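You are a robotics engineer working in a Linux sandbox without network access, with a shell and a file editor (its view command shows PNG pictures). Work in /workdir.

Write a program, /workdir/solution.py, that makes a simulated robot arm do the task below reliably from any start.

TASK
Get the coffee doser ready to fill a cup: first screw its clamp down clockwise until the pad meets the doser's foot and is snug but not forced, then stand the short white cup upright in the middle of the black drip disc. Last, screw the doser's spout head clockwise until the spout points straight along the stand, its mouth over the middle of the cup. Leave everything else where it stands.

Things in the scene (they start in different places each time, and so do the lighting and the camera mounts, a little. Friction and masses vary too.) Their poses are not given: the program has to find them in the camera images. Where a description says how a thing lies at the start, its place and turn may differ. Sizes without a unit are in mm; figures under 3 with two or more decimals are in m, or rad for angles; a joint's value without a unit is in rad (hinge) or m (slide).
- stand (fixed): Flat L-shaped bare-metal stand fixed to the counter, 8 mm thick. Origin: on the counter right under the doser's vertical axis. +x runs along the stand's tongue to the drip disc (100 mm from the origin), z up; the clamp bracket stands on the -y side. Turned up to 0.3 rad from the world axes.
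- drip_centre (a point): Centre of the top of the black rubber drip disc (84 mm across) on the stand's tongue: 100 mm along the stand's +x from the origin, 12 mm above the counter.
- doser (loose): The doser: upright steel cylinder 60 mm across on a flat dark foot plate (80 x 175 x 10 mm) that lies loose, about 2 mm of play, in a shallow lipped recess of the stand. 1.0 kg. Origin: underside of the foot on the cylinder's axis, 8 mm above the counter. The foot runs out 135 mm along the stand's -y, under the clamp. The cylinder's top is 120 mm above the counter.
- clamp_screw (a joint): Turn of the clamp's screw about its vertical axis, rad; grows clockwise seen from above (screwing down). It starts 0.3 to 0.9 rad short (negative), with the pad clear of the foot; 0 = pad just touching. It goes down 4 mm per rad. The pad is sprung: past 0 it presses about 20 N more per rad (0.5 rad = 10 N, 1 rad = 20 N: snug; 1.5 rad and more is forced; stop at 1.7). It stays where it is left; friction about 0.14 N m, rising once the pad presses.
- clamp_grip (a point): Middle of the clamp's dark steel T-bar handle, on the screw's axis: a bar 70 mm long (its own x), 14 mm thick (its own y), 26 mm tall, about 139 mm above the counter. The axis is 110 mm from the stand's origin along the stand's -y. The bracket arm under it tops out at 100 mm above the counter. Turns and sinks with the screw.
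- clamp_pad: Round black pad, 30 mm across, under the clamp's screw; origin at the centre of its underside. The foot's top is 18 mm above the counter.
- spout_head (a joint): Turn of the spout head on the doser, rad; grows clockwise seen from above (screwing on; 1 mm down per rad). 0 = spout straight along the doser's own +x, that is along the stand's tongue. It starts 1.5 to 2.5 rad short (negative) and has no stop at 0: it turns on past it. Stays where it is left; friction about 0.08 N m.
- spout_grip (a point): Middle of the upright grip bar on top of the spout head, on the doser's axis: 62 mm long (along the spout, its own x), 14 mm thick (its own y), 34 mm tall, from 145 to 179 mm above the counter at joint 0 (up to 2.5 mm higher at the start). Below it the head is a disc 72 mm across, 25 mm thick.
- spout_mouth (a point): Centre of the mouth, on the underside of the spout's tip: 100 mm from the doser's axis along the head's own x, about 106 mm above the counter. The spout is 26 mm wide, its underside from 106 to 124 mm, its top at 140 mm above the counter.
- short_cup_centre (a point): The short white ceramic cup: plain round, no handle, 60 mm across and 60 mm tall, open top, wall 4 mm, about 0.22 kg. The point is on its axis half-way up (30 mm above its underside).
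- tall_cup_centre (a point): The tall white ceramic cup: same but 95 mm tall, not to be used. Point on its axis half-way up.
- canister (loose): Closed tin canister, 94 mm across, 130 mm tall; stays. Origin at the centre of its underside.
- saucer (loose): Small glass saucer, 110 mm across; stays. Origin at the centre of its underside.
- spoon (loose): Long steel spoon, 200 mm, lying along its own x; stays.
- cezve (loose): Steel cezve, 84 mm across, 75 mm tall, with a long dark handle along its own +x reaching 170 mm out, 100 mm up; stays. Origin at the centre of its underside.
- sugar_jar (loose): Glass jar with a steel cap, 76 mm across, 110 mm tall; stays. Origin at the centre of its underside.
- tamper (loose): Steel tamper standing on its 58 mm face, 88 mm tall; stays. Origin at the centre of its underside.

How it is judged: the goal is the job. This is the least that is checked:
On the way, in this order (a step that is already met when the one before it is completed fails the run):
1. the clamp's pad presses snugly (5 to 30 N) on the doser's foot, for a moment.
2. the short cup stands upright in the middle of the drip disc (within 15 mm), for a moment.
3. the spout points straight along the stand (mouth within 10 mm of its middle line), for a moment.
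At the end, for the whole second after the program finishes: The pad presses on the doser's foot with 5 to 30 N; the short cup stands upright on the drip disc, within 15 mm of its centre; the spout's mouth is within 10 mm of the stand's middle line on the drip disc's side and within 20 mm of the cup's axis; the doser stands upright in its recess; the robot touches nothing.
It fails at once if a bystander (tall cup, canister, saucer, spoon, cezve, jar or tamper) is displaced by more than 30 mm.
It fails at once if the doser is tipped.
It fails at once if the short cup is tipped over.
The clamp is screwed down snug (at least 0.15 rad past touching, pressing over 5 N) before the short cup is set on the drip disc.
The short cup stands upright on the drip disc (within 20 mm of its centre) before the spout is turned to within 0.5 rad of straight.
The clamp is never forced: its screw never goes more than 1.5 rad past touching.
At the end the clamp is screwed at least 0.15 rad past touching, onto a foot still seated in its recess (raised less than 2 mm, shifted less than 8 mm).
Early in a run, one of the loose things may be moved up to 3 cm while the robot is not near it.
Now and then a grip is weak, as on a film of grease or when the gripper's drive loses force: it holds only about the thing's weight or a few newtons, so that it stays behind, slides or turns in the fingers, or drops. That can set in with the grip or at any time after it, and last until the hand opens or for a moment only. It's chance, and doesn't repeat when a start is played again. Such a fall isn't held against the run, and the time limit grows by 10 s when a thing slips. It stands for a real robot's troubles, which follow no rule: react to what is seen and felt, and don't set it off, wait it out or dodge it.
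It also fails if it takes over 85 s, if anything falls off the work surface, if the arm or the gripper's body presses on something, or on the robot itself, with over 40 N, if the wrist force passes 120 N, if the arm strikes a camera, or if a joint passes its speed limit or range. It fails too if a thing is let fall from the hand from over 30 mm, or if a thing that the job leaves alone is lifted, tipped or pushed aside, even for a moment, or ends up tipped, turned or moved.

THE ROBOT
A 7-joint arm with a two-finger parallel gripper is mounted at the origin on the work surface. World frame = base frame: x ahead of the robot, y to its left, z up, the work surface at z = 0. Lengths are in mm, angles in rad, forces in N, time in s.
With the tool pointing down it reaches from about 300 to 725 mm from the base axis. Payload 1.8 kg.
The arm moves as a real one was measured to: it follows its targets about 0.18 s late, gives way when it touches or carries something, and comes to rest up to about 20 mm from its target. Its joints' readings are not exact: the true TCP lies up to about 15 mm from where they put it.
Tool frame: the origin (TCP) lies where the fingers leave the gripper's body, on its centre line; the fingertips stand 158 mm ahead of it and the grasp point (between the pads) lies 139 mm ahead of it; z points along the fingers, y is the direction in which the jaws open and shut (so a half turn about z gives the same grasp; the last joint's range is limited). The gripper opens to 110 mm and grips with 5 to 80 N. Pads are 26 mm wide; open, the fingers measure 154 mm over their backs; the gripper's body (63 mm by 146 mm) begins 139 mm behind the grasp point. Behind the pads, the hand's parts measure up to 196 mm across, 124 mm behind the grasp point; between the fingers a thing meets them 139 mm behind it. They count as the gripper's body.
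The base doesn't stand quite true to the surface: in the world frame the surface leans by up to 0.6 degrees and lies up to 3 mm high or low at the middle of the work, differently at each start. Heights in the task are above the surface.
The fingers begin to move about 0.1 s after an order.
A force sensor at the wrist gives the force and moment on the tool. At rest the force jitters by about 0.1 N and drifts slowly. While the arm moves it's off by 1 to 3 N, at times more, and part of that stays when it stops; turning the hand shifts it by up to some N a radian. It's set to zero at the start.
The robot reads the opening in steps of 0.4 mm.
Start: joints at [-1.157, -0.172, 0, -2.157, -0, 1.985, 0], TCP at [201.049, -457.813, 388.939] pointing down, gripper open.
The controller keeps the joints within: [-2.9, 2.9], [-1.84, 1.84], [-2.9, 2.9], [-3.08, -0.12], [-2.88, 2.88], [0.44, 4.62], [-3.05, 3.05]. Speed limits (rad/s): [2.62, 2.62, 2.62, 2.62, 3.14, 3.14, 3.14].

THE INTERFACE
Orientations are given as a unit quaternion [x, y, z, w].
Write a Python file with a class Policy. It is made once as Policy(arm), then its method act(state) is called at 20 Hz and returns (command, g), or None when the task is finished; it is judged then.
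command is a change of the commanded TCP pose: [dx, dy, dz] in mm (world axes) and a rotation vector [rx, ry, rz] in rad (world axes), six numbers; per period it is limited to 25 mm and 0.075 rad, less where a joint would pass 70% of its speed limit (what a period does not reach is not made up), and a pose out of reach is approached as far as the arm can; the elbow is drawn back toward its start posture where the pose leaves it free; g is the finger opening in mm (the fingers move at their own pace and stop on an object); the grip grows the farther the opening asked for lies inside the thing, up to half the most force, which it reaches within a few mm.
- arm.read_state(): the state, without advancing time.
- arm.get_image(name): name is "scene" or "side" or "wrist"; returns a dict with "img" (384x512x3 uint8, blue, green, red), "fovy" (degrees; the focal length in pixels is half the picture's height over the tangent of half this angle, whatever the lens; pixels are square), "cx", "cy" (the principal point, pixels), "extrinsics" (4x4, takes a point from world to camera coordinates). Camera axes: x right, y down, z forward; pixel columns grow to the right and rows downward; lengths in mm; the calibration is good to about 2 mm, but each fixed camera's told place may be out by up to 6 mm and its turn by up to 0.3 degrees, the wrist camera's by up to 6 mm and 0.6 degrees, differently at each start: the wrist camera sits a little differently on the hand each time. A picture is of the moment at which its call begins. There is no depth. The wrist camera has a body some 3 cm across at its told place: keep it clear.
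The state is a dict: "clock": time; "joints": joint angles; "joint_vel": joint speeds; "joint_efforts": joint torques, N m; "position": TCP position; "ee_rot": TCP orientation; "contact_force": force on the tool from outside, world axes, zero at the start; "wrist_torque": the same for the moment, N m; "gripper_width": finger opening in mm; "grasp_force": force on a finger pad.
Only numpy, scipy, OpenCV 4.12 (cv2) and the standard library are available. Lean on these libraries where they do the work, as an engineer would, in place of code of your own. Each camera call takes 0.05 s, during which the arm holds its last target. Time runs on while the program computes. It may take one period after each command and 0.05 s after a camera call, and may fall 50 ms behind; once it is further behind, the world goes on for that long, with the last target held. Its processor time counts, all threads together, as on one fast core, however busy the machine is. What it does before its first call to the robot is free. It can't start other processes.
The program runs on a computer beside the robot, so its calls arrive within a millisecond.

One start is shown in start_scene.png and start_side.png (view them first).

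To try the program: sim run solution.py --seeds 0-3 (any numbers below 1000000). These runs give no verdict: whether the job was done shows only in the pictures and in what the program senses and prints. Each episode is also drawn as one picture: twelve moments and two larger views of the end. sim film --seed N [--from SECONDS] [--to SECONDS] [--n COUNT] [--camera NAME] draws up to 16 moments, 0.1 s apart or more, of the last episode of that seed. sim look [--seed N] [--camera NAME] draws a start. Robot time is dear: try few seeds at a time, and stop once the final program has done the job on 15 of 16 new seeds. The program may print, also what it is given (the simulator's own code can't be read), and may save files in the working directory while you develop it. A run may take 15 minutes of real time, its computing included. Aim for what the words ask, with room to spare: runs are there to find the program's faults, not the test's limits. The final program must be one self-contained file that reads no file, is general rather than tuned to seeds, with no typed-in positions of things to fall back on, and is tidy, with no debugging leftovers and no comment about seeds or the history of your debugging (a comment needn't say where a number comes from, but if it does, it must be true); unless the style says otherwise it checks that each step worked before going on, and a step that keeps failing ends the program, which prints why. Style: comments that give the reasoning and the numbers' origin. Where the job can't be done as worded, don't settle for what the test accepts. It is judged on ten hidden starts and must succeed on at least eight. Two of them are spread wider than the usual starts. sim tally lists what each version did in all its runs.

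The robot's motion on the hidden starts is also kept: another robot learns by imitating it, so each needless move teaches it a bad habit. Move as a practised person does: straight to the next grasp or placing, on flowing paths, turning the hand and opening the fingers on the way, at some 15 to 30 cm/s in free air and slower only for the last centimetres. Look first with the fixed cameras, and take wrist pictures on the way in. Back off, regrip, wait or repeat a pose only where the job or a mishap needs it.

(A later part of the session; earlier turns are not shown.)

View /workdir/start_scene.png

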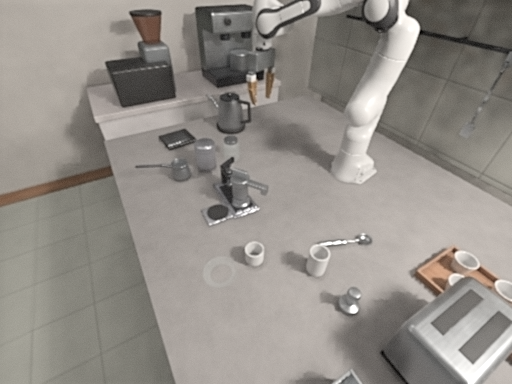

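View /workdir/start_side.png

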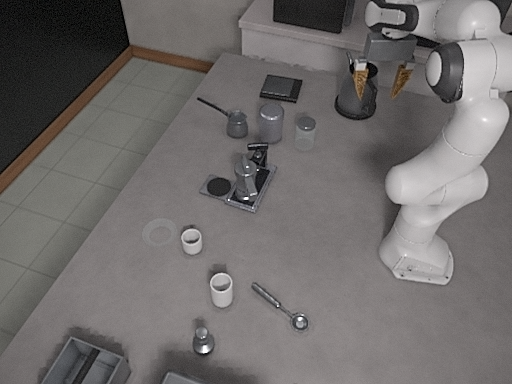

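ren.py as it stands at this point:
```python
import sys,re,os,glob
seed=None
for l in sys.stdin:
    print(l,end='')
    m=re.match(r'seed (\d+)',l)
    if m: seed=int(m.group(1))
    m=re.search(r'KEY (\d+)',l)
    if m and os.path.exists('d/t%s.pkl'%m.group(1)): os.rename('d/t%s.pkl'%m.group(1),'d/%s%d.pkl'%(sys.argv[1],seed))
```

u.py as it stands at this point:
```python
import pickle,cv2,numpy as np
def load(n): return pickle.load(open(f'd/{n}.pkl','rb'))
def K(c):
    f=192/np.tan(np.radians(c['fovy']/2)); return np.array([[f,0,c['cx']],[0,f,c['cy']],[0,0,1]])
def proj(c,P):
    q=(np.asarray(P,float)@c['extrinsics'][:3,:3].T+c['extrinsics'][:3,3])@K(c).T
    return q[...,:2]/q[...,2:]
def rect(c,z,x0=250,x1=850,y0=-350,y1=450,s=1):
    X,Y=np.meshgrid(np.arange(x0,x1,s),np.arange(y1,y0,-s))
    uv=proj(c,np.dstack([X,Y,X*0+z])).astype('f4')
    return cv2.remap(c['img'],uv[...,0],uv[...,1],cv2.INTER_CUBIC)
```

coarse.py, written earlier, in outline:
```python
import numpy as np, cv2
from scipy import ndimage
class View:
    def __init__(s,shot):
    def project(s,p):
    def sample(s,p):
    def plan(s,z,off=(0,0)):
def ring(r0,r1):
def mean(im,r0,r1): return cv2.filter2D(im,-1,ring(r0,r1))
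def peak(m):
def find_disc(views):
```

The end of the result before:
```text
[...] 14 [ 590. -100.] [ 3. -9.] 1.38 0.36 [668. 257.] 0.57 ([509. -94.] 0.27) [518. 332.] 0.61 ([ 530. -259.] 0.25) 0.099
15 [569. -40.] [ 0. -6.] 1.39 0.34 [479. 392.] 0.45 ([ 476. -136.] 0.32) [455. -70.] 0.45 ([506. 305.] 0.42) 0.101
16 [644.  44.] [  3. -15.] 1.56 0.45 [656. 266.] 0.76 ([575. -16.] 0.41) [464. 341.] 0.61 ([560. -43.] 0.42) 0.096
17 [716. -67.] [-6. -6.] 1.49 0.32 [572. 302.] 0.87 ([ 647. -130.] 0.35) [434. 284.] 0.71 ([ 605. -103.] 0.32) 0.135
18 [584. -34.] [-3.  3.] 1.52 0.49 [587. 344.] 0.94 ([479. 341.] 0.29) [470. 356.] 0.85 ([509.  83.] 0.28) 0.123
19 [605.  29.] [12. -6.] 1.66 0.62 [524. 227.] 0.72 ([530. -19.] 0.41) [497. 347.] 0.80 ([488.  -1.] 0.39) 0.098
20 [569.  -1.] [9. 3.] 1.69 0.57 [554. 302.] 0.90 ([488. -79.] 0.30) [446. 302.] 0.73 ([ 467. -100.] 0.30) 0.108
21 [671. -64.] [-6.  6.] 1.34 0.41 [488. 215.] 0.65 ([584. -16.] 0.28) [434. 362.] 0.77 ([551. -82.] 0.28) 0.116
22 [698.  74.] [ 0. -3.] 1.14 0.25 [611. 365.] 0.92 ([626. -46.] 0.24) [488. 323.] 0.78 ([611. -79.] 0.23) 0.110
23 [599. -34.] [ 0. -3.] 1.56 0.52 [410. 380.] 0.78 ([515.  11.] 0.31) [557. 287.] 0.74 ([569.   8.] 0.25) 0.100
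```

```bash
cd /workdir; (sed '/^if __name__/,$d' coarse.py; cat <<'E'
import pickle
from scipy.spatial.transform import Rotation as Rot
def down(y): return Rot.from_euler('z',y)*Rot.from_euler('x',np.pi)
class Policy:
    def __init__(s,arm):
        s.arm=arm; s.g=s.run(); s.log=[]; s.pics=[]; s.w=110
        s.p=np.array([201.049,-457.813,388.939]); s.yaw=-1.157
    def act(s,st):
        s.st=st
        c=next(s.g,None)
        if c is None:
            pickle.dump(dict(log=s.log,pics=s.pics,fixed=s.fixed),open('d/t%s.pkl'%s.key,'wb')); print('KEY',s.key); return None
        s.log.append((st,s.p.copy(),s.yaw,s.w)); return c,s.w
    def pic(s,tag):
        st=s.arm.read_state(); s.pics.append((tag,st,s.arm.get_image('wrist')))
    def go(s,p,yaw,T,hold=0,tag=None,every=0):
        p0,y0=s.p.copy(),s.yaw; n=int(T*20)
        for i in range(1,n+1):
            u=i/n; u=u**3*(10-15*u+6*u*u)
            q=p0+(np.array(p)-p0)*u; y=y0+(yaw-y0)*u
            c=np.r_[q-s.p,0,0,y-s.yaw]; s.p,s.yaw=q,y
            if every and i%every==0: s.pic('mv')
            yield c
        for i in range(int(hold*20)): yield np.zeros(6)
        if tag: s.pic(tag)
    def run(s):
        s.fixed={n:s.arm.get_image(n) for n in('scene','side','wrist')}
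        s.key="%d"%(abs(s.fixed['scene']['extrinsics'][0,3])*1e4)
        vs=[View(s.fixed[n]) for n in('scene','side')]
        cs,_,_=find_disc(vs); c=np.mean(cs,0); cu=find_cups(vs,[x-c for x in cs])[0][0]
        cl=c+[-100,-110]
        s.w=50
        yield from s.go([*cl,420],0.6,2.2,0.8,'hi',10)
        yield from s.go([*cl,360],0.6,0.7,0.6,'lo')
        s.w=85
        yield from s.go([*(c+[0,0]),380],0,1.2,0.6,'disc')
        yield from s.go([*(c+[-100,0]),380],-1.1,1.2,0.6,'spout')
        yield from s.go([*cu,380],0,1.5,0.1,'cup')
        yield from s.go([*cu,290],0,0.8,0.8,'cuplo')
E
) > ex.py; sim run ex.py --seeds 0,1,12 | python3 ren.py e
python3 -c "
from u import *
o=[]
for i in (0,1,12):
    d=load(f'e{i}')
    ims=[p[2]['img'] for p in d['pics']][2:]
    o+=[np.hstack(ims[:4]),np.hstack(ims[4:8])]
cv2.imwrite('pics/a.png',np.vstack(o[:4]));cv2.imwrite('pics/b.png',np.vstack(o[4:]))
"
```

View /workdir/pics/a.png

```text
seed 0: ran (13.05 s)
  peaks (forces smoothed over 0.04 s; joint_speed as a share of its limit): {'wrist_N': 1.81, 'joint_speed': 0.45}
  printed:
    KEY 4201203
seed 1: ran (13.05 s)
  peaks (forces smoothed over 0.04 s; joint_speed as a share of its limit): {'wrist_N': 2.66, 'joint_speed': 0.49}
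  printed:
    KEY 4111447
seed 12: ran (13.05 s)
  peaks (forces smoothed over 0.04 s; joint_speed as a share of its limit): {'wrist_N': 2.47, 'joint_speed': 0.47}
  printed:
    KEY 4485714
seed 0 drawn, picture: /workdir/pics/film_29_0.png
seed 1 drawn, picture: /workdir/pics/film_29_1.png
seed 12 drawn, picture: /workdir/pics/film_29_12.png
3 run
```

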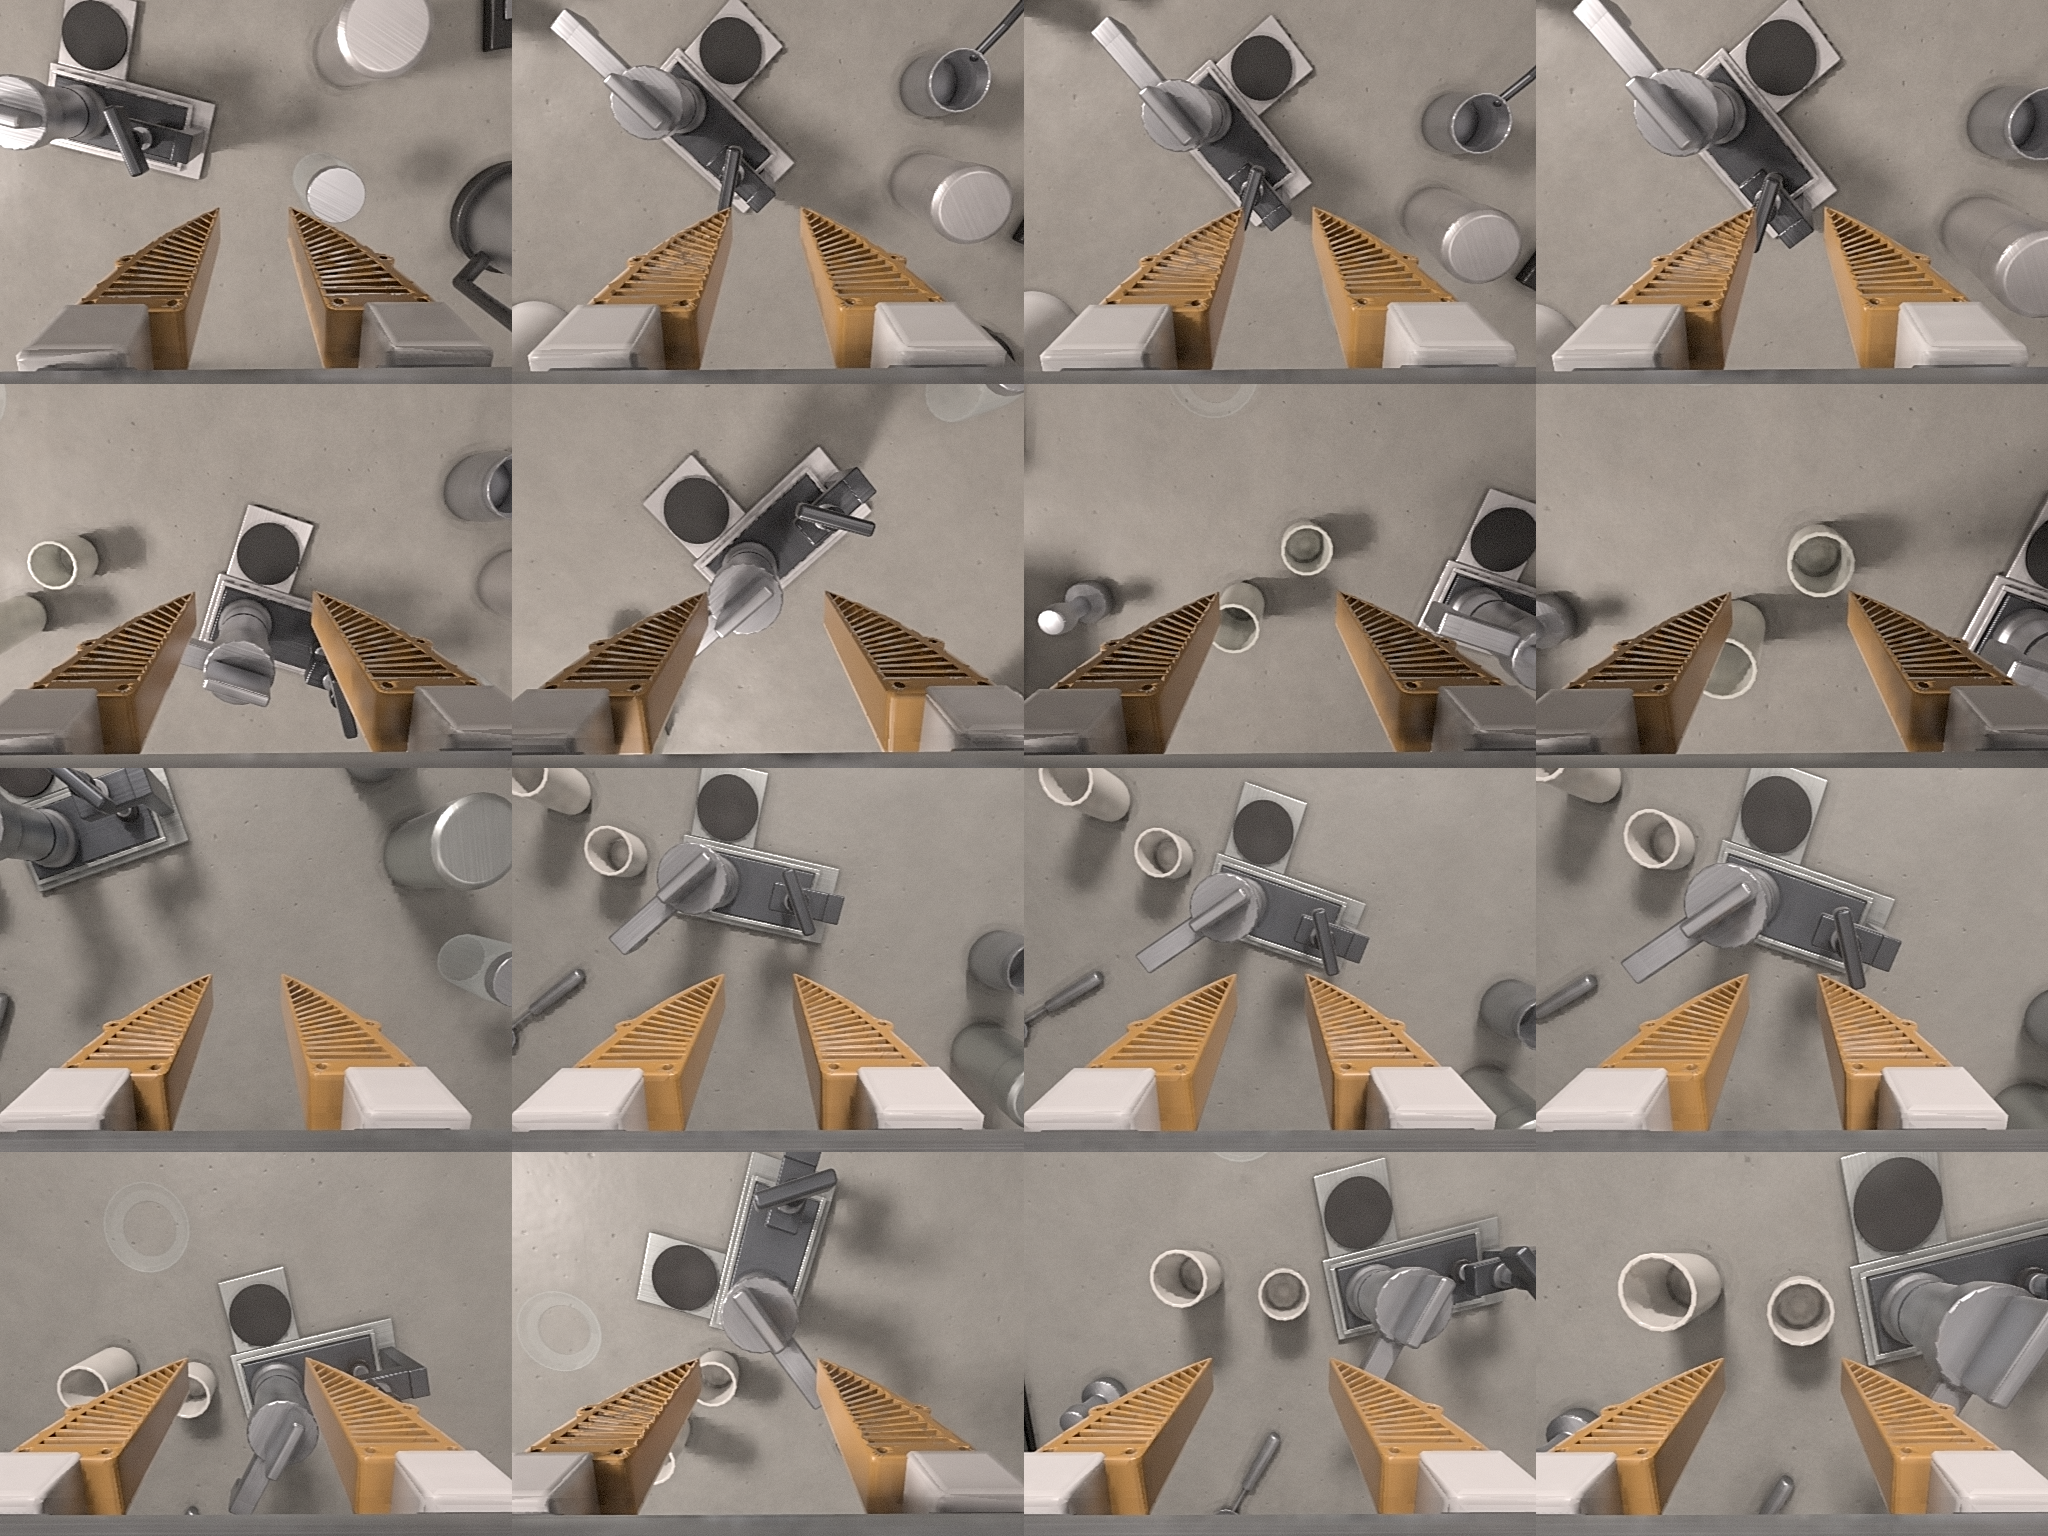

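```bash
cd /workdir; python3 -c "
import matplotlib" ; cat > dyn.py <<'E'
from u import *
from scipy.spatial.transform import Rotation as Rot
np.set_printoptions(precision=2,suppress=True,linewidth=200)
d=load('e1')
for st,p,y,w in d['log'][::3]:
    R=Rot.from_quat(st['ee_rot']); D=Rot.from_euler('z',y)*Rot.from_euler('x',np.pi)
    print('%.2f'%st['clock'],p,st['position']-p,(R*D.inv()).as_rotvec()*57.3,st['contact_force'],st['wrist_torque'],'%.1f'%st['gripper_width'],st['joints'][[0,2,6]])
o=[]
for s,k in ((0,5),(1,5),(12,5),(12,7)):
    im=load(f'e{s}')['pics'][k][2]['img']
    o.append(cv2.resize(im[:290,20:350] if k==5 else im[30:320,100:430],None,fx=3,fy=3,interpolation=cv2.INTER_CUBIC))
cv2.imwrite('pics/a.png',np.vstack([np.hstack(o[:2]),np.hstack(o[2:])]))
E
python3 dyn.py
```

View /workdir/pics/a.png

```text
0.00 [ 201.09 -457.76  388.94] [ 0.27 -0.76 -4.96] [ 0.5   0.22 -0.01] [0. 0. 0.] [ 0.01 -0.01  0.  ] 110.4 [-1.16  0.   -0.  ]
0.30 [ 203.45 -454.55  389.14] [-2.1  -3.96 -5.15] [ 0.5   0.22 -0.66] [-0.07 -0.03  0.02] [-0.02 -0.    0.01] 101.3 [-1.16 -0.   -0.  ]
0.45 [ 212.57 -442.18  389.91] [-10.81 -16.15  -5.92] [ 0.49  0.24 -3.1 ] [-0.64 -0.05  0.16] [-0.03  0.04 -0.01] 55.2 [-1.16  0.    0.  ]
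0.60 [ 230.9  -417.32  391.46] [-23.31 -38.09  -7.81] [ 0.49  0.33 -7.07] [-0.67 -0.46 -0.03] [-0.1   0.09  0.  ] 50.3 [-1.15  0.01 -0.01]
0.80 [ 258.94 -379.28  393.82] [-31.16 -59.37 -11.5 ] [  0.52   0.68 -10.56] [-0.44 -1.14 -0.1 ] [-0.11  0.05 -0.01] 49.9 [-1.12  0.03 -0.03]
0.95 [ 295.64 -329.5   396.91] [-45.16 -84.42 -13.6 ] [  0.34   0.8  -14.79] [-0.38 -0.8  -0.28] [-0.2   0.14  0.01] 49.9 [-1.08  0.05 -0.07]
1.10 [ 338.75 -271.02  400.55] [ -52.24 -100.36  -14.09] [  0.21   0.55 -17.96] [-1.37 -0.22 -0.36] [-0.16  0.07  0.02] 49.9 [-1.02  0.1  -0.12]
1.30 [ 385.27 -207.91  404.47] [-42.25 -85.66 -11.41] [ -0.11   0.37 -17.1 ] [2.14 3.28 2.08] [ 0.24 -0.19  0.03] 49.9 [-0.9   0.17 -0.18]
1.45 [ 431.8  -144.8   408.39] [-56.78 -96.82 -11.19] [ -0.44   0.15 -19.69] [2.97 2.95 0.2 ] [-0.02  0.07  0.04] 49.9 [-0.81  0.22 -0.23]
1.60 [474.91 -86.31 412.03] [-65.63 -96.61 -13.52] [ -0.61  -0.09 -19.55] [ 0.26  5.13 -2.05] [0.03 0.03 0.06] 49.9 [-0.71  0.27 -0.3 ]
1.80 [511.61 -36.53 415.12] [-53.84 -61.77 -10.4 ] [ -1.12  -0.78 -13.87] [1.45 7.94 2.1 ] [ 0.39 -0.11  0.09] 49.9 [-0.59  0.35 -0.37]
1.95 [539.65   1.51 417.48] [-53.19 -54.42  -9.47] [ -0.51  -1.26 -13.28] [ 2.36  6.23 -0.65] [0.2  0.09 0.07] 49.9 [-0.52  0.38 -0.41]
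2.10 [557.98  26.37 419.03] [-44.72 -44.86  -8.56] [ -0.17  -1.34 -10.32] [ 0.89  5.6  -0.07] [0.07 0.07 0.08] 49.9 [-0.47  0.41 -0.45]
2.25 [567.1   38.74 419.8 ] [-29.65 -26.9   -8.38] [ 0.09 -1.2  -6.55] [ 2.67  6.92 -0.38] [0.16 0.03 0.1 ] 49.9 [-0.41  0.42 -0.48]
2.45 [569.46  41.94 420.  ] [-11.97  -7.82 -10.08] [ 0.51 -0.82 -2.74] [0.86 5.7  0.15] [0.12 0.02 0.09] 49.9 [-0.36  0.42 -0.5 ]
2.60 [569.5  42.  420. ] [ -5.8   -3.81 -10.76] [ 0.66 -0.61 -1.44] [ 0.49  6.26 -0.03] [0.05 0.02 0.09] 49.9 [-0.35  0.42 -0.51]
2.75 [569.5  42.  420. ] [ -3.97  -3.8  -10.2 ] [ 0.72 -0.55 -1.08] [0.4  5.64 0.14] [0.   0.05 0.09] 49.9 [-0.33  0.4  -0.52]
2.90 [569.5  42.  420. ] [-3.79 -4.41 -9.48] [ 0.7  -0.55 -1.01] [0.06 5.71 0.02] [0.   0.07 0.09] 49.9 [-0.31  0.38 -0.52]
3.05 [569.5  42.  420. ] [-3.74 -4.41 -9.35] [ 0.69 -0.55 -0.99] [0.11 5.65 0.03] [0.01 0.07 0.08] 49.9 [-0.29  0.36 -0.52]
3.20 [569.5  42.  420. ] [-3.75 -4.26 -9.41] [ 0.67 -0.54 -0.97] [ 0.23  5.82 -0.  ] [-0.    0.05  0.1 ] 49.9 [-0.27  0.34 -0.52]
3.35 [569.5  42.  419.8] [-3.74 -4.24 -9.27] [ 0.66 -0.54 -0.97] [0.01 5.62 0.04] [0.01 0.08 0.09] 49.9 [-0.26  0.32 -0.52]
3.55 [569.5   42.   411.32] [-3.73 -4.28 -0.83] [ 0.64 -0.53 -0.97] [0.19 5.93 0.02] [0.01 0.06 0.1 ] 49.9 [-0.24  0.3  -0.52]
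3.70 [569.5  42.  390. ] [-3.61 -4.29 19.62] [ 0.65 -0.45 -0.97] [0.06 5.61 0.19] [0.02 0.05 0.1 ] 49.9 [-0.22  0.29 -0.52]
3.85 [569.5   42.   368.68] [-3.99 -4.32 32.11] [ 0.68  0.32 -0.93] [0.56 5.99 0.64] [0.01 0.05 0.1 ] 49.9 [-0.21  0.27 -0.52]
4.00 [569.5  42.  360.2] [-3.27 -4.55 19.43] [ 0.72  0.69 -0.84] [ 0.08  5.9  -0.63] [ 0.02 -0.01  0.09] 49.9 [-0.19  0.26 -0.52]
4.15 [569.5  42.  360. ] [-3.04 -4.63 -1.26] [ 0.77  1.18 -0.76] [ 0.65  5.4  -0.78] [ 0.01 -0.01  0.1 ] 49.9 [-0.18  0.25 -0.52]
4.30 [569.5  42.  360. ] [-2.97 -4.63 -8.63] [ 0.79  1.5  -0.74] [ 0.5   5.82 -0.73] [ 0.   -0.02  0.09] 49.9 [-0.17  0.23 -0.52]
4.45 [569.5  42.  360. ] [-2.7  -4.53 -8.61] [ 0.75  1.43 -0.74] [0.17 5.65 0.05] [ 0.   -0.02  0.09] 49.9 [-0.16  0.22 -0.52]
4.60 [569.5  42.  360. ] [-2.63 -4.42 -8.68] [ 0.7   1.42 -0.73] [ 0.33  5.61 -0.04] [ 0.03 -0.02  0.1 ] 49.9 [-0.14  0.21 -0.52]
4.80 [570.01  42.56 360.1 ] [-3.1  -5.05 -8.88] [ 0.65  1.41 -0.56] [0.27 5.77 0.03] [ 0.02 -0.01  0.1 ] 49.9 [-0.13  0.2  -0.52]
4.95 [575.95  49.1  361.29] [ -9.01 -11.56 -10.12] [0.64 1.4  1.48] [0.21 5.44 0.02] [ 0.02 -0.02  0.09] 74.5 [-0.12  0.19 -0.52]
5.10 [590.49  65.09 364.2 ] [-23.3  -26.08 -12.72] [0.67 1.29 6.28] [ 0.23  5.36 -0.37] [-0.05  0.03  0.11] 84.7 [-0.11  0.18 -0.51]
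5.25 [611.72  88.45 368.44] [-39.93 -40.4  -12.89] [ 0.72  0.68 10.38] [-0.44  5.16 -1.47] [-0.11  0.15  0.1 ] 85.0 [-0.09  0.18 -0.44]
5.40 [634.84 113.87 373.07] [-47.97 -45.46 -10.96] [ 0.62 -0.52 12.37] [-0.21  3.91 -0.55] [-0.03  0.08  0.09] 85.0 [-0.06  0.18 -0.3 ]
5.55 [654.28 135.25 376.96] [-46.94 -40.12  -9.47] [ 0.63 -0.92 11.7 ] [1.92 4.55 0.96] [0.06 0.08 0.08] 85.0 [-0.01  0.18 -0.12]
5.70 [665.95 148.1  379.29] [-36.9  -27.73  -8.38] [ 0.76 -0.84  8.65] [ 0.76  4.56 -0.49] [0.09 0.01 0.09] 85.0 [0.04 0.17 0.04]
5.85 [669.43 151.93 379.99] [-22.03 -13.59  -8.24] [ 0.91 -0.66  4.63] [1.71 4.79 0.09] [ 0.12 -0.03  0.04] 85.0 [0.08 0.15 0.15]
6.00 [669.5 152.  380. ] [-10.47  -5.32  -9.36] [ 1.   -0.5   2.04] [1.16 3.9  0.36] [ 0.12 -0.04  0.05] 85.0 [0.1  0.14 0.21]
6.15 [669.5 152.  380. ] [ -5.53  -4.91 -10.22] [ 0.91 -0.44  1.29] [ 1.64  4.28 -0.26] [ 0.05 -0.01  0.07] 85.0 [0.11 0.13 0.22]
6.30 [669.5 152.  380. ] [-4.35 -6.82 -9.43] [ 0.76 -0.45  1.08] [ 1.24  3.92 -0.23] [0.01 0.02 0.05] 85.0 [0.11 0.12 0.22]
6.45 [669.5 152.  380. ] [-3.99 -7.42 -8.58] [ 0.61 -0.51  1.01] [ 1.27  3.96 -0.03] [0.04 0.01 0.07] 85.0 [0.12 0.12 0.22]
6.65 [668.99 152.   380.  ] [-3.45 -7.14 -8.58] [ 0.43 -0.55  1.35] [ 1.42  4.03 -0.04] [0.04 0.03 0.09] 85.0 [0.13 0.11 0.22]
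6.80 [663.05 152.   380.  ] [ 2.49 -7.14 -8.68] [ 0.31 -0.57  5.  ] [ 1.32  4.26 -0.28] [0.06 0.01 0.09] 85.0 [0.13 0.1  0.22]
6.95 [648.51 152.   380.  ] [17.07 -7.28 -8.87] [ 0.08 -0.59 12.09] [0.88 3.99 0.38] [0.02 0.02 0.08] 85.0 [0.14 0.1  0.26]
7.10 [627.28 152.   380.  ] [35.91 -6.11 -9.96] [-0.25 -0.37 19.03] [1.95 3.83 0.46] [ 0.06 -0.13  0.09] 85.0 [0.15 0.08 0.37]
7.25 [604.16 152.   380.  ] [ 45.83  -4.06 -11.66] [-0.48  0.6  22.89] [ 2.19  2.38 -0.86] [ 0.07 -0.11  0.06] 85.0 [0.18 0.06 0.56]
7.40 [584.72 152.   380.  ] [ 44.59  -1.99 -10.28] [-0.72  1.15 22.79] [ 1.41  1.31 -0.07] [ 0.11 -0.1   0.05] 85.0 [0.2  0.04 0.78]
7.55 [573.05 152.   380.  ] [33.39 -1.41 -7.5 ] [-0.95  1.24 17.76] [0.28 0.39 0.16] [ 0.13 -0.04  0.03] 85.0 [0.22 0.03 1.01]
7.70 [569.57 152.   380.  ] [17.22 -2.55 -5.54] [-1.13  1.23 10.43] [-0.13  0.28  0.45] [ 0.1  -0.01 -0.  ] 85.0 [0.24 0.02 1.18]
7.85 [569.5 152.  380. ] [ 5.46 -4.58 -4.97] [-1.16  1.19  5.63] [-0.6   1.21 -0.02] [0.09 0.01 0.  ] 85.0 [0.24 0.02 1.26]
8.00 [569.5 152.  380. ] [ 1.61 -6.5  -5.58] [-1.11  1.17  4.22] [0.35 0.48 0.48] [ 0.06 -0.06  0.01] 85.0 [0.24 0.01 1.29]
8.15 [569.5 152.  380. ] [ 1.41 -7.42 -6.75] [-1.08  1.18  3.88] [0.77 0.43 0.16] [ 0.07 -0.1   0.01] 85.0 [0.24 0.01 1.29]
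8.30 [569.5 152.  380. ] [ 1.34 -7.55 -7.12] [-1.07  1.18  3.8 ] [0.53 0.69 0.2 ] [ 0.08 -0.1   0.02] 85.0 [0.24 0.01 1.29]
8.50 [569.46 152.26 380.  ] [ 1.41 -7.79 -7.11] [-1.06  1.18  3.61] [0.69 0.61 0.19] [ 0.07 -0.1   0.01] 85.0 [0.24 0.01 1.29]
8.65 [568.95 155.51 380.  ] [  1.92 -11.02  -7.11] [-1.08  1.16  1.55] [0.56 0.56 0.16] [ 0.08 -0.1   0.02] 85.0 [0.24 0.01 1.29]
8.80 [567.61 164.06 380.  ] [  2.95 -18.29  -7.1 ] [-1.14  1.1  -3.73] [0.72 0.09 0.05] [ 0.03 -0.1   0.01] 85.0 [0.24 0.01 1.29]
8.95 [565.45 177.9  380.  ] [  3.76 -26.67  -7.07] [-1.19  1.01 -9.54] [ 0.32  0.32 -0.58] [ 0.04 -0.12 -0.01] 85.0 [0.25 0.01 1.25]
9.10 [562.72 195.33 380.  ] [  3.75 -33.58  -7.  ] [ -1.18   0.92 -13.8 ] [ 0.9  -0.14 -0.21] [ 0.05 -0.11  0.02] 85.0 [0.26 0.02 1.15]
9.25 [559.84 213.73 380.  ] [  2.19 -36.37  -6.86] [ -1.08   0.85 -15.78] [1.97 1.46 0.57] [ 0.06 -0.1   0.01] 85.0 [0.27 0.04 1.01]
9.40 [557.25 230.22 380.  ] [ -0.99 -34.64  -6.67] [ -0.94   0.8  -15.06] [ 0.96  2.67 -0.94] [ 0.11 -0.08  0.02] 85.0 [0.29 0.06 0.84]
9.55 [555.34 242.41 380.  ] [ -5.13 -29.33  -6.47] [ -0.78   0.77 -11.85] [1.9  3.79 0.43] [ 0.11 -0.04  0.05] 85.0 [0.3  0.08 0.68]
9.70 [554.3 249.1 380. ] [ -8.13 -21.57  -6.2 ] [-0.63  0.75 -7.03] [1.87 3.56 0.6 ] [ 0.15 -0.01  0.07] 85.0 [0.31 0.09 0.55]
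9.85 [554.01 250.97 380.  ] [ -9.28 -13.79  -6.31] [-0.5   0.72 -2.19] [1.44 3.92 0.39] [0.16 0.   0.08] 85.0 [0.32 0.1  0.46]
10.00 [554. 251. 380.] [-9.18 -9.61 -6.79] [-0.44  0.72  0.63] [ 1.71  4.3  -0.29] [ 0.13 -0.01  0.08] 85.0 [0.33 0.1  0.42]
10.20 [554.   251.   375.61] [-8.63 -8.81 -2.71] [-0.42  0.73  1.52] [1.79 3.97 0.25] [ 0.1  -0.04  0.09] 85.0 [0.33 0.1  0.4 ]
10.35 [554.   251.   355.23] [-8.56 -8.71 17.16] [-0.43  0.76  1.63] [1.5  3.54 0.51] [0.06 0.01 0.06] 85.0 [0.33 0.1  0.4 ]
10.50 [554.   251.   324.56] [-6.27 -7.19 41.43] [-0.3   0.6   1.68] [2.17 4.05 1.32] [ 0.07 -0.    0.07] 85.0 [0.33 0.1  0.4 ]
10.65 [554.   251.   299.32] [-3.64 -5.66 43.62] [-0.09  0.39  1.71] [1.9  3.83 0.28] [ 0.09 -0.05  0.07] 85.0 [0.33 0.09 0.4 ]
10.80 [554.  251.  290.2] [-3.1  -5.25 19.62] [-0.07  0.69  1.72] [ 0.67  5.19 -1.16] [ 0.07 -0.03  0.06] 85.0 [0.34 0.09 0.4 ]
10.95 [554. 251. 290.] [-3.4  -5.35 -4.56] [-0.18  1.19  1.7 ] [ 1.75  4.57 -0.81] [ 0.08 -0.03  0.07] 85.0 [0.34 0.08 0.4 ]
11.10 [554. 251. 290.] [ -3.23  -5.35 -10.7 ] [-0.27  1.38  1.69] [ 1.39  4.01 -0.49] [ 0.07 -0.02  0.07] 85.0 [0.35 0.08 0.4 ]
11.25 [554. 251. 290.] [ -2.93  -5.15 -10.32] [-0.26  1.26  1.7 ] [1.62 3.94 0.02] [ 0.09 -0.06  0.07] 85.0 [0.35 0.07 0.4 ]
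11.40 [554. 251. 290.] [ -2.91  -5.1  -10.33] [-0.29  1.23  1.71] [ 1.62  3.86 -0.12] [ 0.09 -0.07  0.06] 85.0 [0.35 0.07 0.4 ]
11.55 [554. 251. 290.] [ -2.88  -5.15 -10.36] [-0.33  1.21  1.71] [1.64 3.82 0.02] [ 0.07 -0.05  0.08] 85.0 [0.35 0.07 0.4 ]
Traceback (most recent call last):
  File "<string>", line 2, in <module>
    import matplotlib
ModuleNotFoundError: No module named 'matplotlib'
```

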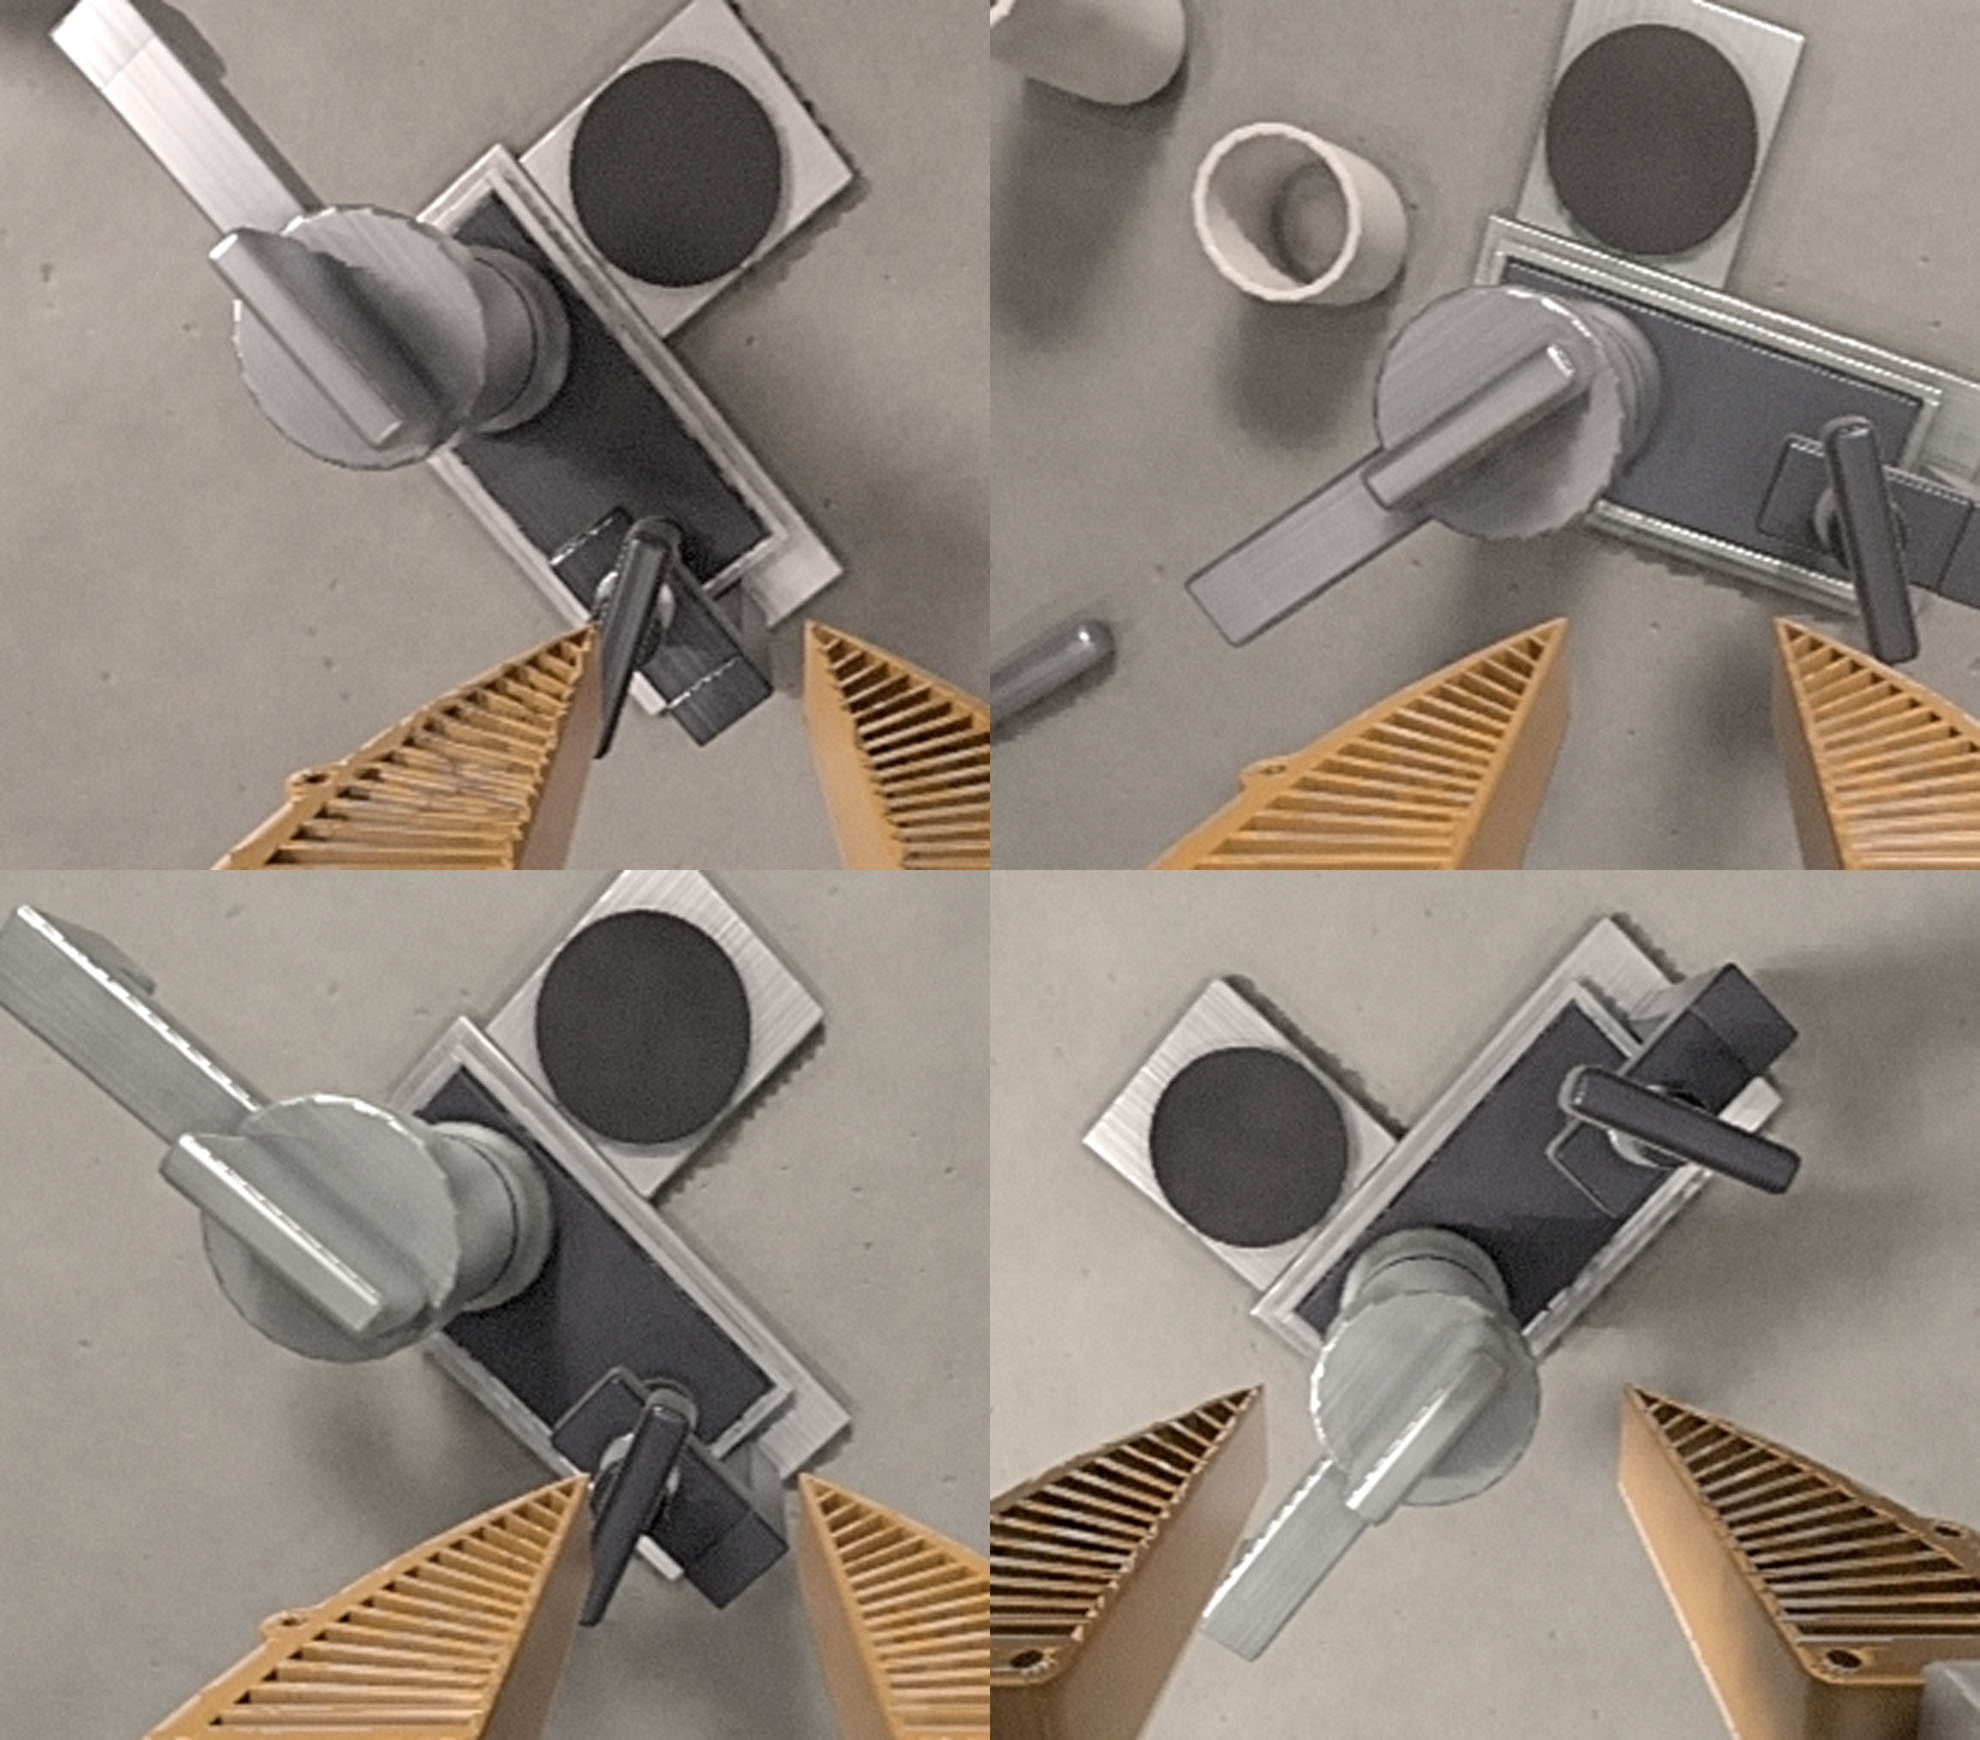

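```bash
cd /workdir; cat > cal.py <<'E'
from u import *
from scipy.spatial.transform import Rotation as Rot
from scipy import optimize,signal
np.set_printoptions(precision=2,suppress=True,linewidth=200)
def tips(img):
    f=cv2.GaussianBlur(img.astype('f4'),(0,0),0.8)
    m=((f[...,2]-f[...,0])/(f[...,2]+f[...,0]+20)>0.16).astype('u1')
    n,lab,stt,_=cv2.connectedComponentsWithStats(m)
    big=np.argsort(-stt[1:,4])[:2]+1
    out=[]
    for b in sorted(big,key=lambda b:stt[b,0]):
        ys,xs=np.nonzero(lab==b); top=ys.min()
        sel=(ys<top+12)
        inner=np.median([ (xs[ys==y].max() if not out else xs[ys==y].min()) for y in range(top+2,top+10)])
        out.append([inner+(0.5 if not out else -0.5),top-0.5])
    return np.array(out)
def toolpts(d,st):
    c=d; T=np.eye(4);T[:3,:3]=Rot.from_quat(st['ee_rot']).as_matrix();T[:3,3]=st['position']
    C=np.linalg.inv(c['extrinsics']@T)
    t=tips(c['img']); r=np.c_[t,[1,1]]@np.linalg.inv(K(c)).T@C[:3,:3].T
    return t,C[:3,3]+r*((158-C[2,3])/r[:,2:]),C
A=[];cr=[]
for i in range(24):
    d=load(f'g{i}'); t,p,C=toolpts(d['wrist'],d['st']); A.append(np.r_[p.mean(0)[:2],p[1,1]-p[0,1],p[1,0]-p[0,0]]); print(i,t.ravel(),A[-1],C[:3,3],d['wrist']['fovy'])
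print(np.mean(A,0),np.std(A,0))
for s in (0,1,12):
    d=load(f'e{s}')
    for tag,st,c in d['pics']:
        t,p,C=toolpts(c,st); print(s,tag,np.r_[p.mean(0)[:2],p[1,1]-p[0,1]-st['gripper_width'],p[1,0]-p[0,0]],C[:3,3])
# lag
L=[load(f'e{s}')['log'] for s in (0,1,12)]
def res(x,pr=0):
    r=[]
    for l in L:
        t=np.array([a[0]['clock'] for a in l]); c=np.array([np.r_[a[1],a[2]] for a in l])
        m=np.array([np.r_[a[0]['position'],Rot.from_quat(a[0]['ee_rot']).as_euler('ZYX')[0]] for a in l])
        tt=np.arange(0,t[-1]+1,.005)
        ts=np.r_[t[1:]-.05,t[-1]]
        u=c[np.clip(np.searchsorted(ts,tt-x[0]+1e-6)-1,0,None)]
        a=np.exp(-.005/x[1]); y=signal.lfilter([1-a],[1,-a],u-u[0],axis=0)+u[0]
        e=np.array([np.interp(t,tt,y[:,k]) for k in range(4)]).T-m
        r.append((e-e.mean(0))*[1,1,1,100])
    return np.vstack(r).std(0)
for dl in (0,.03,.06,.09,.12):
    print(dl,[ (tau,np.round(res([dl,tau]),1).tolist()) for tau in np.round(np.array([.15,.18,.21])-dl,2)])
E
python3 cal.py
cat > ms.py <<'E'
from u import *
import coarse
o=[]
for s,k in ((0,4),(12,7),(1,7)):
    c=load(f'e{s}')['pics'][k][2]
    v=coarse.View(c); p=v.plan(12); ctr,_=coarse.peak(coarse.mean(p,44,50)-coarse.mean(p,-9,38)-2*np.sqrt(np.maximum(0,coarse.mean(p*p,-9,38)-coarse.mean(p,-9,38)**2)))
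    print(ctr)
E
python3 ms.py
```

```text
0 [175.5 208.5 330.5 207.5] [  9.33   1.79 112.74   0.77] [ 77.03   3.28 -63.45] 62.300748121118446
1 [168.5 206.5 323.5 207.5] [ 10.08  -3.26 112.65  -0.75] [ 77.03   3.28 -63.44] 62.300748121118446
2 [176.5 208.5 329.5 208.5] [  8.96   1.8  111.32   0.01] [ 77.04   3.28 -63.43] 62.300748121118446
3 [173.5 203.5 329.  203.5] [ 12.73   0.54 112.72   0.01] [ 77.03   3.28 -63.45] 62.300748121118446
4 [175.5 200.5 327.5 199.5] [ 15.36   0.72 109.9    0.76] [ 77.03   3.29 -63.44] 62.300748121118446
5 [177.5 195.5 329.5 195.5] [ 18.74   2.17 109.53   0.01] [ 77.04   3.27 -63.44] 62.300748121118446
6 [175.5 205.5 331.5 204.5] [ 11.6    2.15 113.21   0.76] [ 77.03   3.28 -63.44] 62.300748121118446
7 [171.5 205.5 327.5 204.5] [ 11.6   -0.75 113.21   0.76] [ 77.03   3.29 -63.45] 62.300748121118446
8 [172.  205.5 327.  205.5] [ 11.23  -0.74 112.52   0.01] [ 77.04   3.27 -63.43] 62.300748121118446
9 [177.5 203.5 332.5 202.5] [ 13.11   3.24 112.31   0.76] [ 77.03   3.28 -63.42] 62.300748121118446
10 [170.5 207.5 321.5 205.5] [ 10.46  -3.31 109.71   1.52] [ 77.03   3.28 -63.44] 62.300748121118446
11 [179.5 209.5 330.5 208.5] [  8.57   3.24 109.9    0.77] [ 77.04   3.28 -63.43] 62.300748121118446
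12 [171.5 202.5 328.5 201.5] [ 13.86  -0.38 113.68   0.76] [ 77.04   3.28 -63.44] 62.300748121118446
13 [178.5 203.5 334.  203.5] [ 12.74   4.17 112.71   0.01] [ 77.04   3.28 -63.42] 62.300748121118446
14 [174.5 207.5 330.5 206.5] [ 10.09   1.42 113.38   0.77] [ 77.04   3.27 -63.44] 62.300748121118446
15 [161.  207.5 321.5 205.5] [ 10.46  -6.78 116.63   1.52] [ 77.04   3.27 -63.45] 62.300748121118446
16 [170.5 210.5 328.5 209.5] [  7.81  -0.77 115.09   0.77] [ 77.04   3.28 -63.44] 62.300748121118446
17 [171.5 200.5 329.5 201.5] [ 14.62   0.02 114.31  -0.74] [ 77.04   3.27 -63.43] 62.300748121118446
18 [174.5 208.5 330.5 209.5] [  8.58   1.45 113.54  -0.75] [ 77.04   3.27 -63.44] 62.300748121118446
19 [170.5 205.5 324.5 204.5] [ 11.61  -2.22 111.75   0.76] [ 77.04   3.27 -63.43] 62.300748121118446
20 [173.5 205.5 329.5 204.5] [ 11.6    0.7  113.21   0.76] [ 77.03   3.28 -63.45] 62.300748121118446
21 [175.5 200.5 329.5 200.5] [ 14.99   1.46 111.38   0.01] [ 77.03   3.28 -63.43] 62.300748121118446
22 [177.  205.5 329.5 204.5] [ 11.6    1.98 110.66   0.76] [ 77.03   3.29 -63.43] 62.300748121118446
23 [172.  208.5 332.  208.5] [  8.95   1.07 116.42   0.01] [ 77.04   3.27 -63.44] 62.300748121118446
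[ 11.61   0.41 112.6    0.42] [2.54 2.39 1.87 0.62]
0 mv [8.56 2.16 3.59 0.76] [ 77.03   3.28 -63.44]
0 mv [8.57 1.8  3.97 0.76] [ 77.03   3.28 -63.45]
0 mv [9.32 2.35 2.11 0.76] [ 77.03   3.28 -63.45]
0 mv [9.32 2.17 1.02 0.76] [ 77.03   3.28 -63.45]
0 hi [ 9.7   1.43 -0.45  1.52] [ 77.03   3.28 -63.45]
0 lo [ 9.7   1.43 -0.45  1.52] [ 77.03   3.29 -63.45]
0 disc [8.94 2.18 2.26 0.01] [ 77.03   3.29 -63.45]
0 spout [8.95 2.14 2.26 1.52] [ 77.03   3.28 -63.45]
0 cup [8.94 1.96 0.45 1.53] [ 77.03   3.28 -63.45]
0 cuplo [9.7  1.96 0.38 1.52] [ 77.03   3.28 -63.45]
1 mv [ 9.71 -3.28  2.8   0.  ] [ 77.03   3.28 -63.44]
1 mv [10.08 -2.92  2.44  0.76] [ 77.03   3.28 -63.44]
1 mv [10.08 -3.47  1.35  0.76] [ 77.03   3.28 -63.44]
1 mv [10.84 -3.28  0.22  0.76] [ 77.03   3.28 -63.44]
1 hi [10.46 -3.28  0.23  0.  ] [ 77.03   3.28 -63.44]
1 lo [10.46 -3.27  0.23  0.  ] [ 77.03   3.28 -63.44]
1 disc [10.08 -3.11  2.53  0.76] [ 77.03   3.28 -63.44]
1 spout [10.08 -3.29  1.44  0.76] [ 77.03   3.28 -63.44]
1 cup [10.46 -2.91  0.68  0.01] [ 77.03   3.28 -63.44]
1 cuplo [10.46 -2.91  0.68  0.01] [ 77.03   3.28 -63.44]
12 mv [13.49  0.18  3.69  0.  ] [ 77.04   3.28 -63.44]
12 mv [13.11 -0.74  5.18  0.76] [ 77.04   3.28 -63.44]
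12 mv [13.49 -0.01  2.26  0.  ] [ 77.04   3.27 -63.44]
12 mv [13.86 -0.37  1.52  0.76] [ 77.04   3.28 -63.44]
12 hi [13.86  0.17  1.15  0.76] [ 77.04   3.27 -63.44]
12 lo [13.86 -0.01  0.79  0.76] [ 77.04   3.28 -63.44]
12 disc [13.11 -0.75  4.81  0.76] [ 77.04   3.27 -63.44]
12 spout [12.74 -2.18  7.74  0.01] [ 77.04   3.27 -63.44]
12 cup [13.49 -0.37  2.6   0.01] [ 77.04   3.27 -63.44]
12 cuplo [13.49 -0.73  3.32  0.01] [ 77.04   3.27 -63.44]
0 [(np.float64(0.15), [9.1, 8.6, 5.1, 5.4]), (np.float64(0.18), [7.5, 7.0, 4.5, 4.0]), (np.float64(0.21), [6.4, 6.7, 4.1, 3.0])]
0.03 [(np.float64(0.12), [9.1, 8.3, 5.0, 5.5]), (np.float64(0.15), [7.4, 6.4, 4.2, 3.9]), (np.float64(0.18), [6.2, 5.9, 3.7, 2.8])]
0.06 [(np.float64(0.09), [9.0, 7.8, 4.8, 5.3]), (np.float64(0.12), [7.2, 5.8, 3.9, 3.8]), (np.float64(0.15), [6.1, 5.2, 3.3, 2.7])]
0.09 [(np.float64(0.06), [9.2, 7.8, 4.8, 5.5]), (np.float64(0.09), [7.3, 5.5, 3.8, 3.9]), (np.float64(0.12), [6.0, 4.7, 3.0, 2.7])]
0.12 [(np.float64(0.03), [9.2, 7.8, 4.8, 5.5]), (np.float64(0.06), [7.3, 5.3, 3.7, 3.9]), (np.float64(0.09), [6.1, 4.4, 2.8, 2.8])]
[ 554. -100.]
[716. -34.]
[683. 140.]
```

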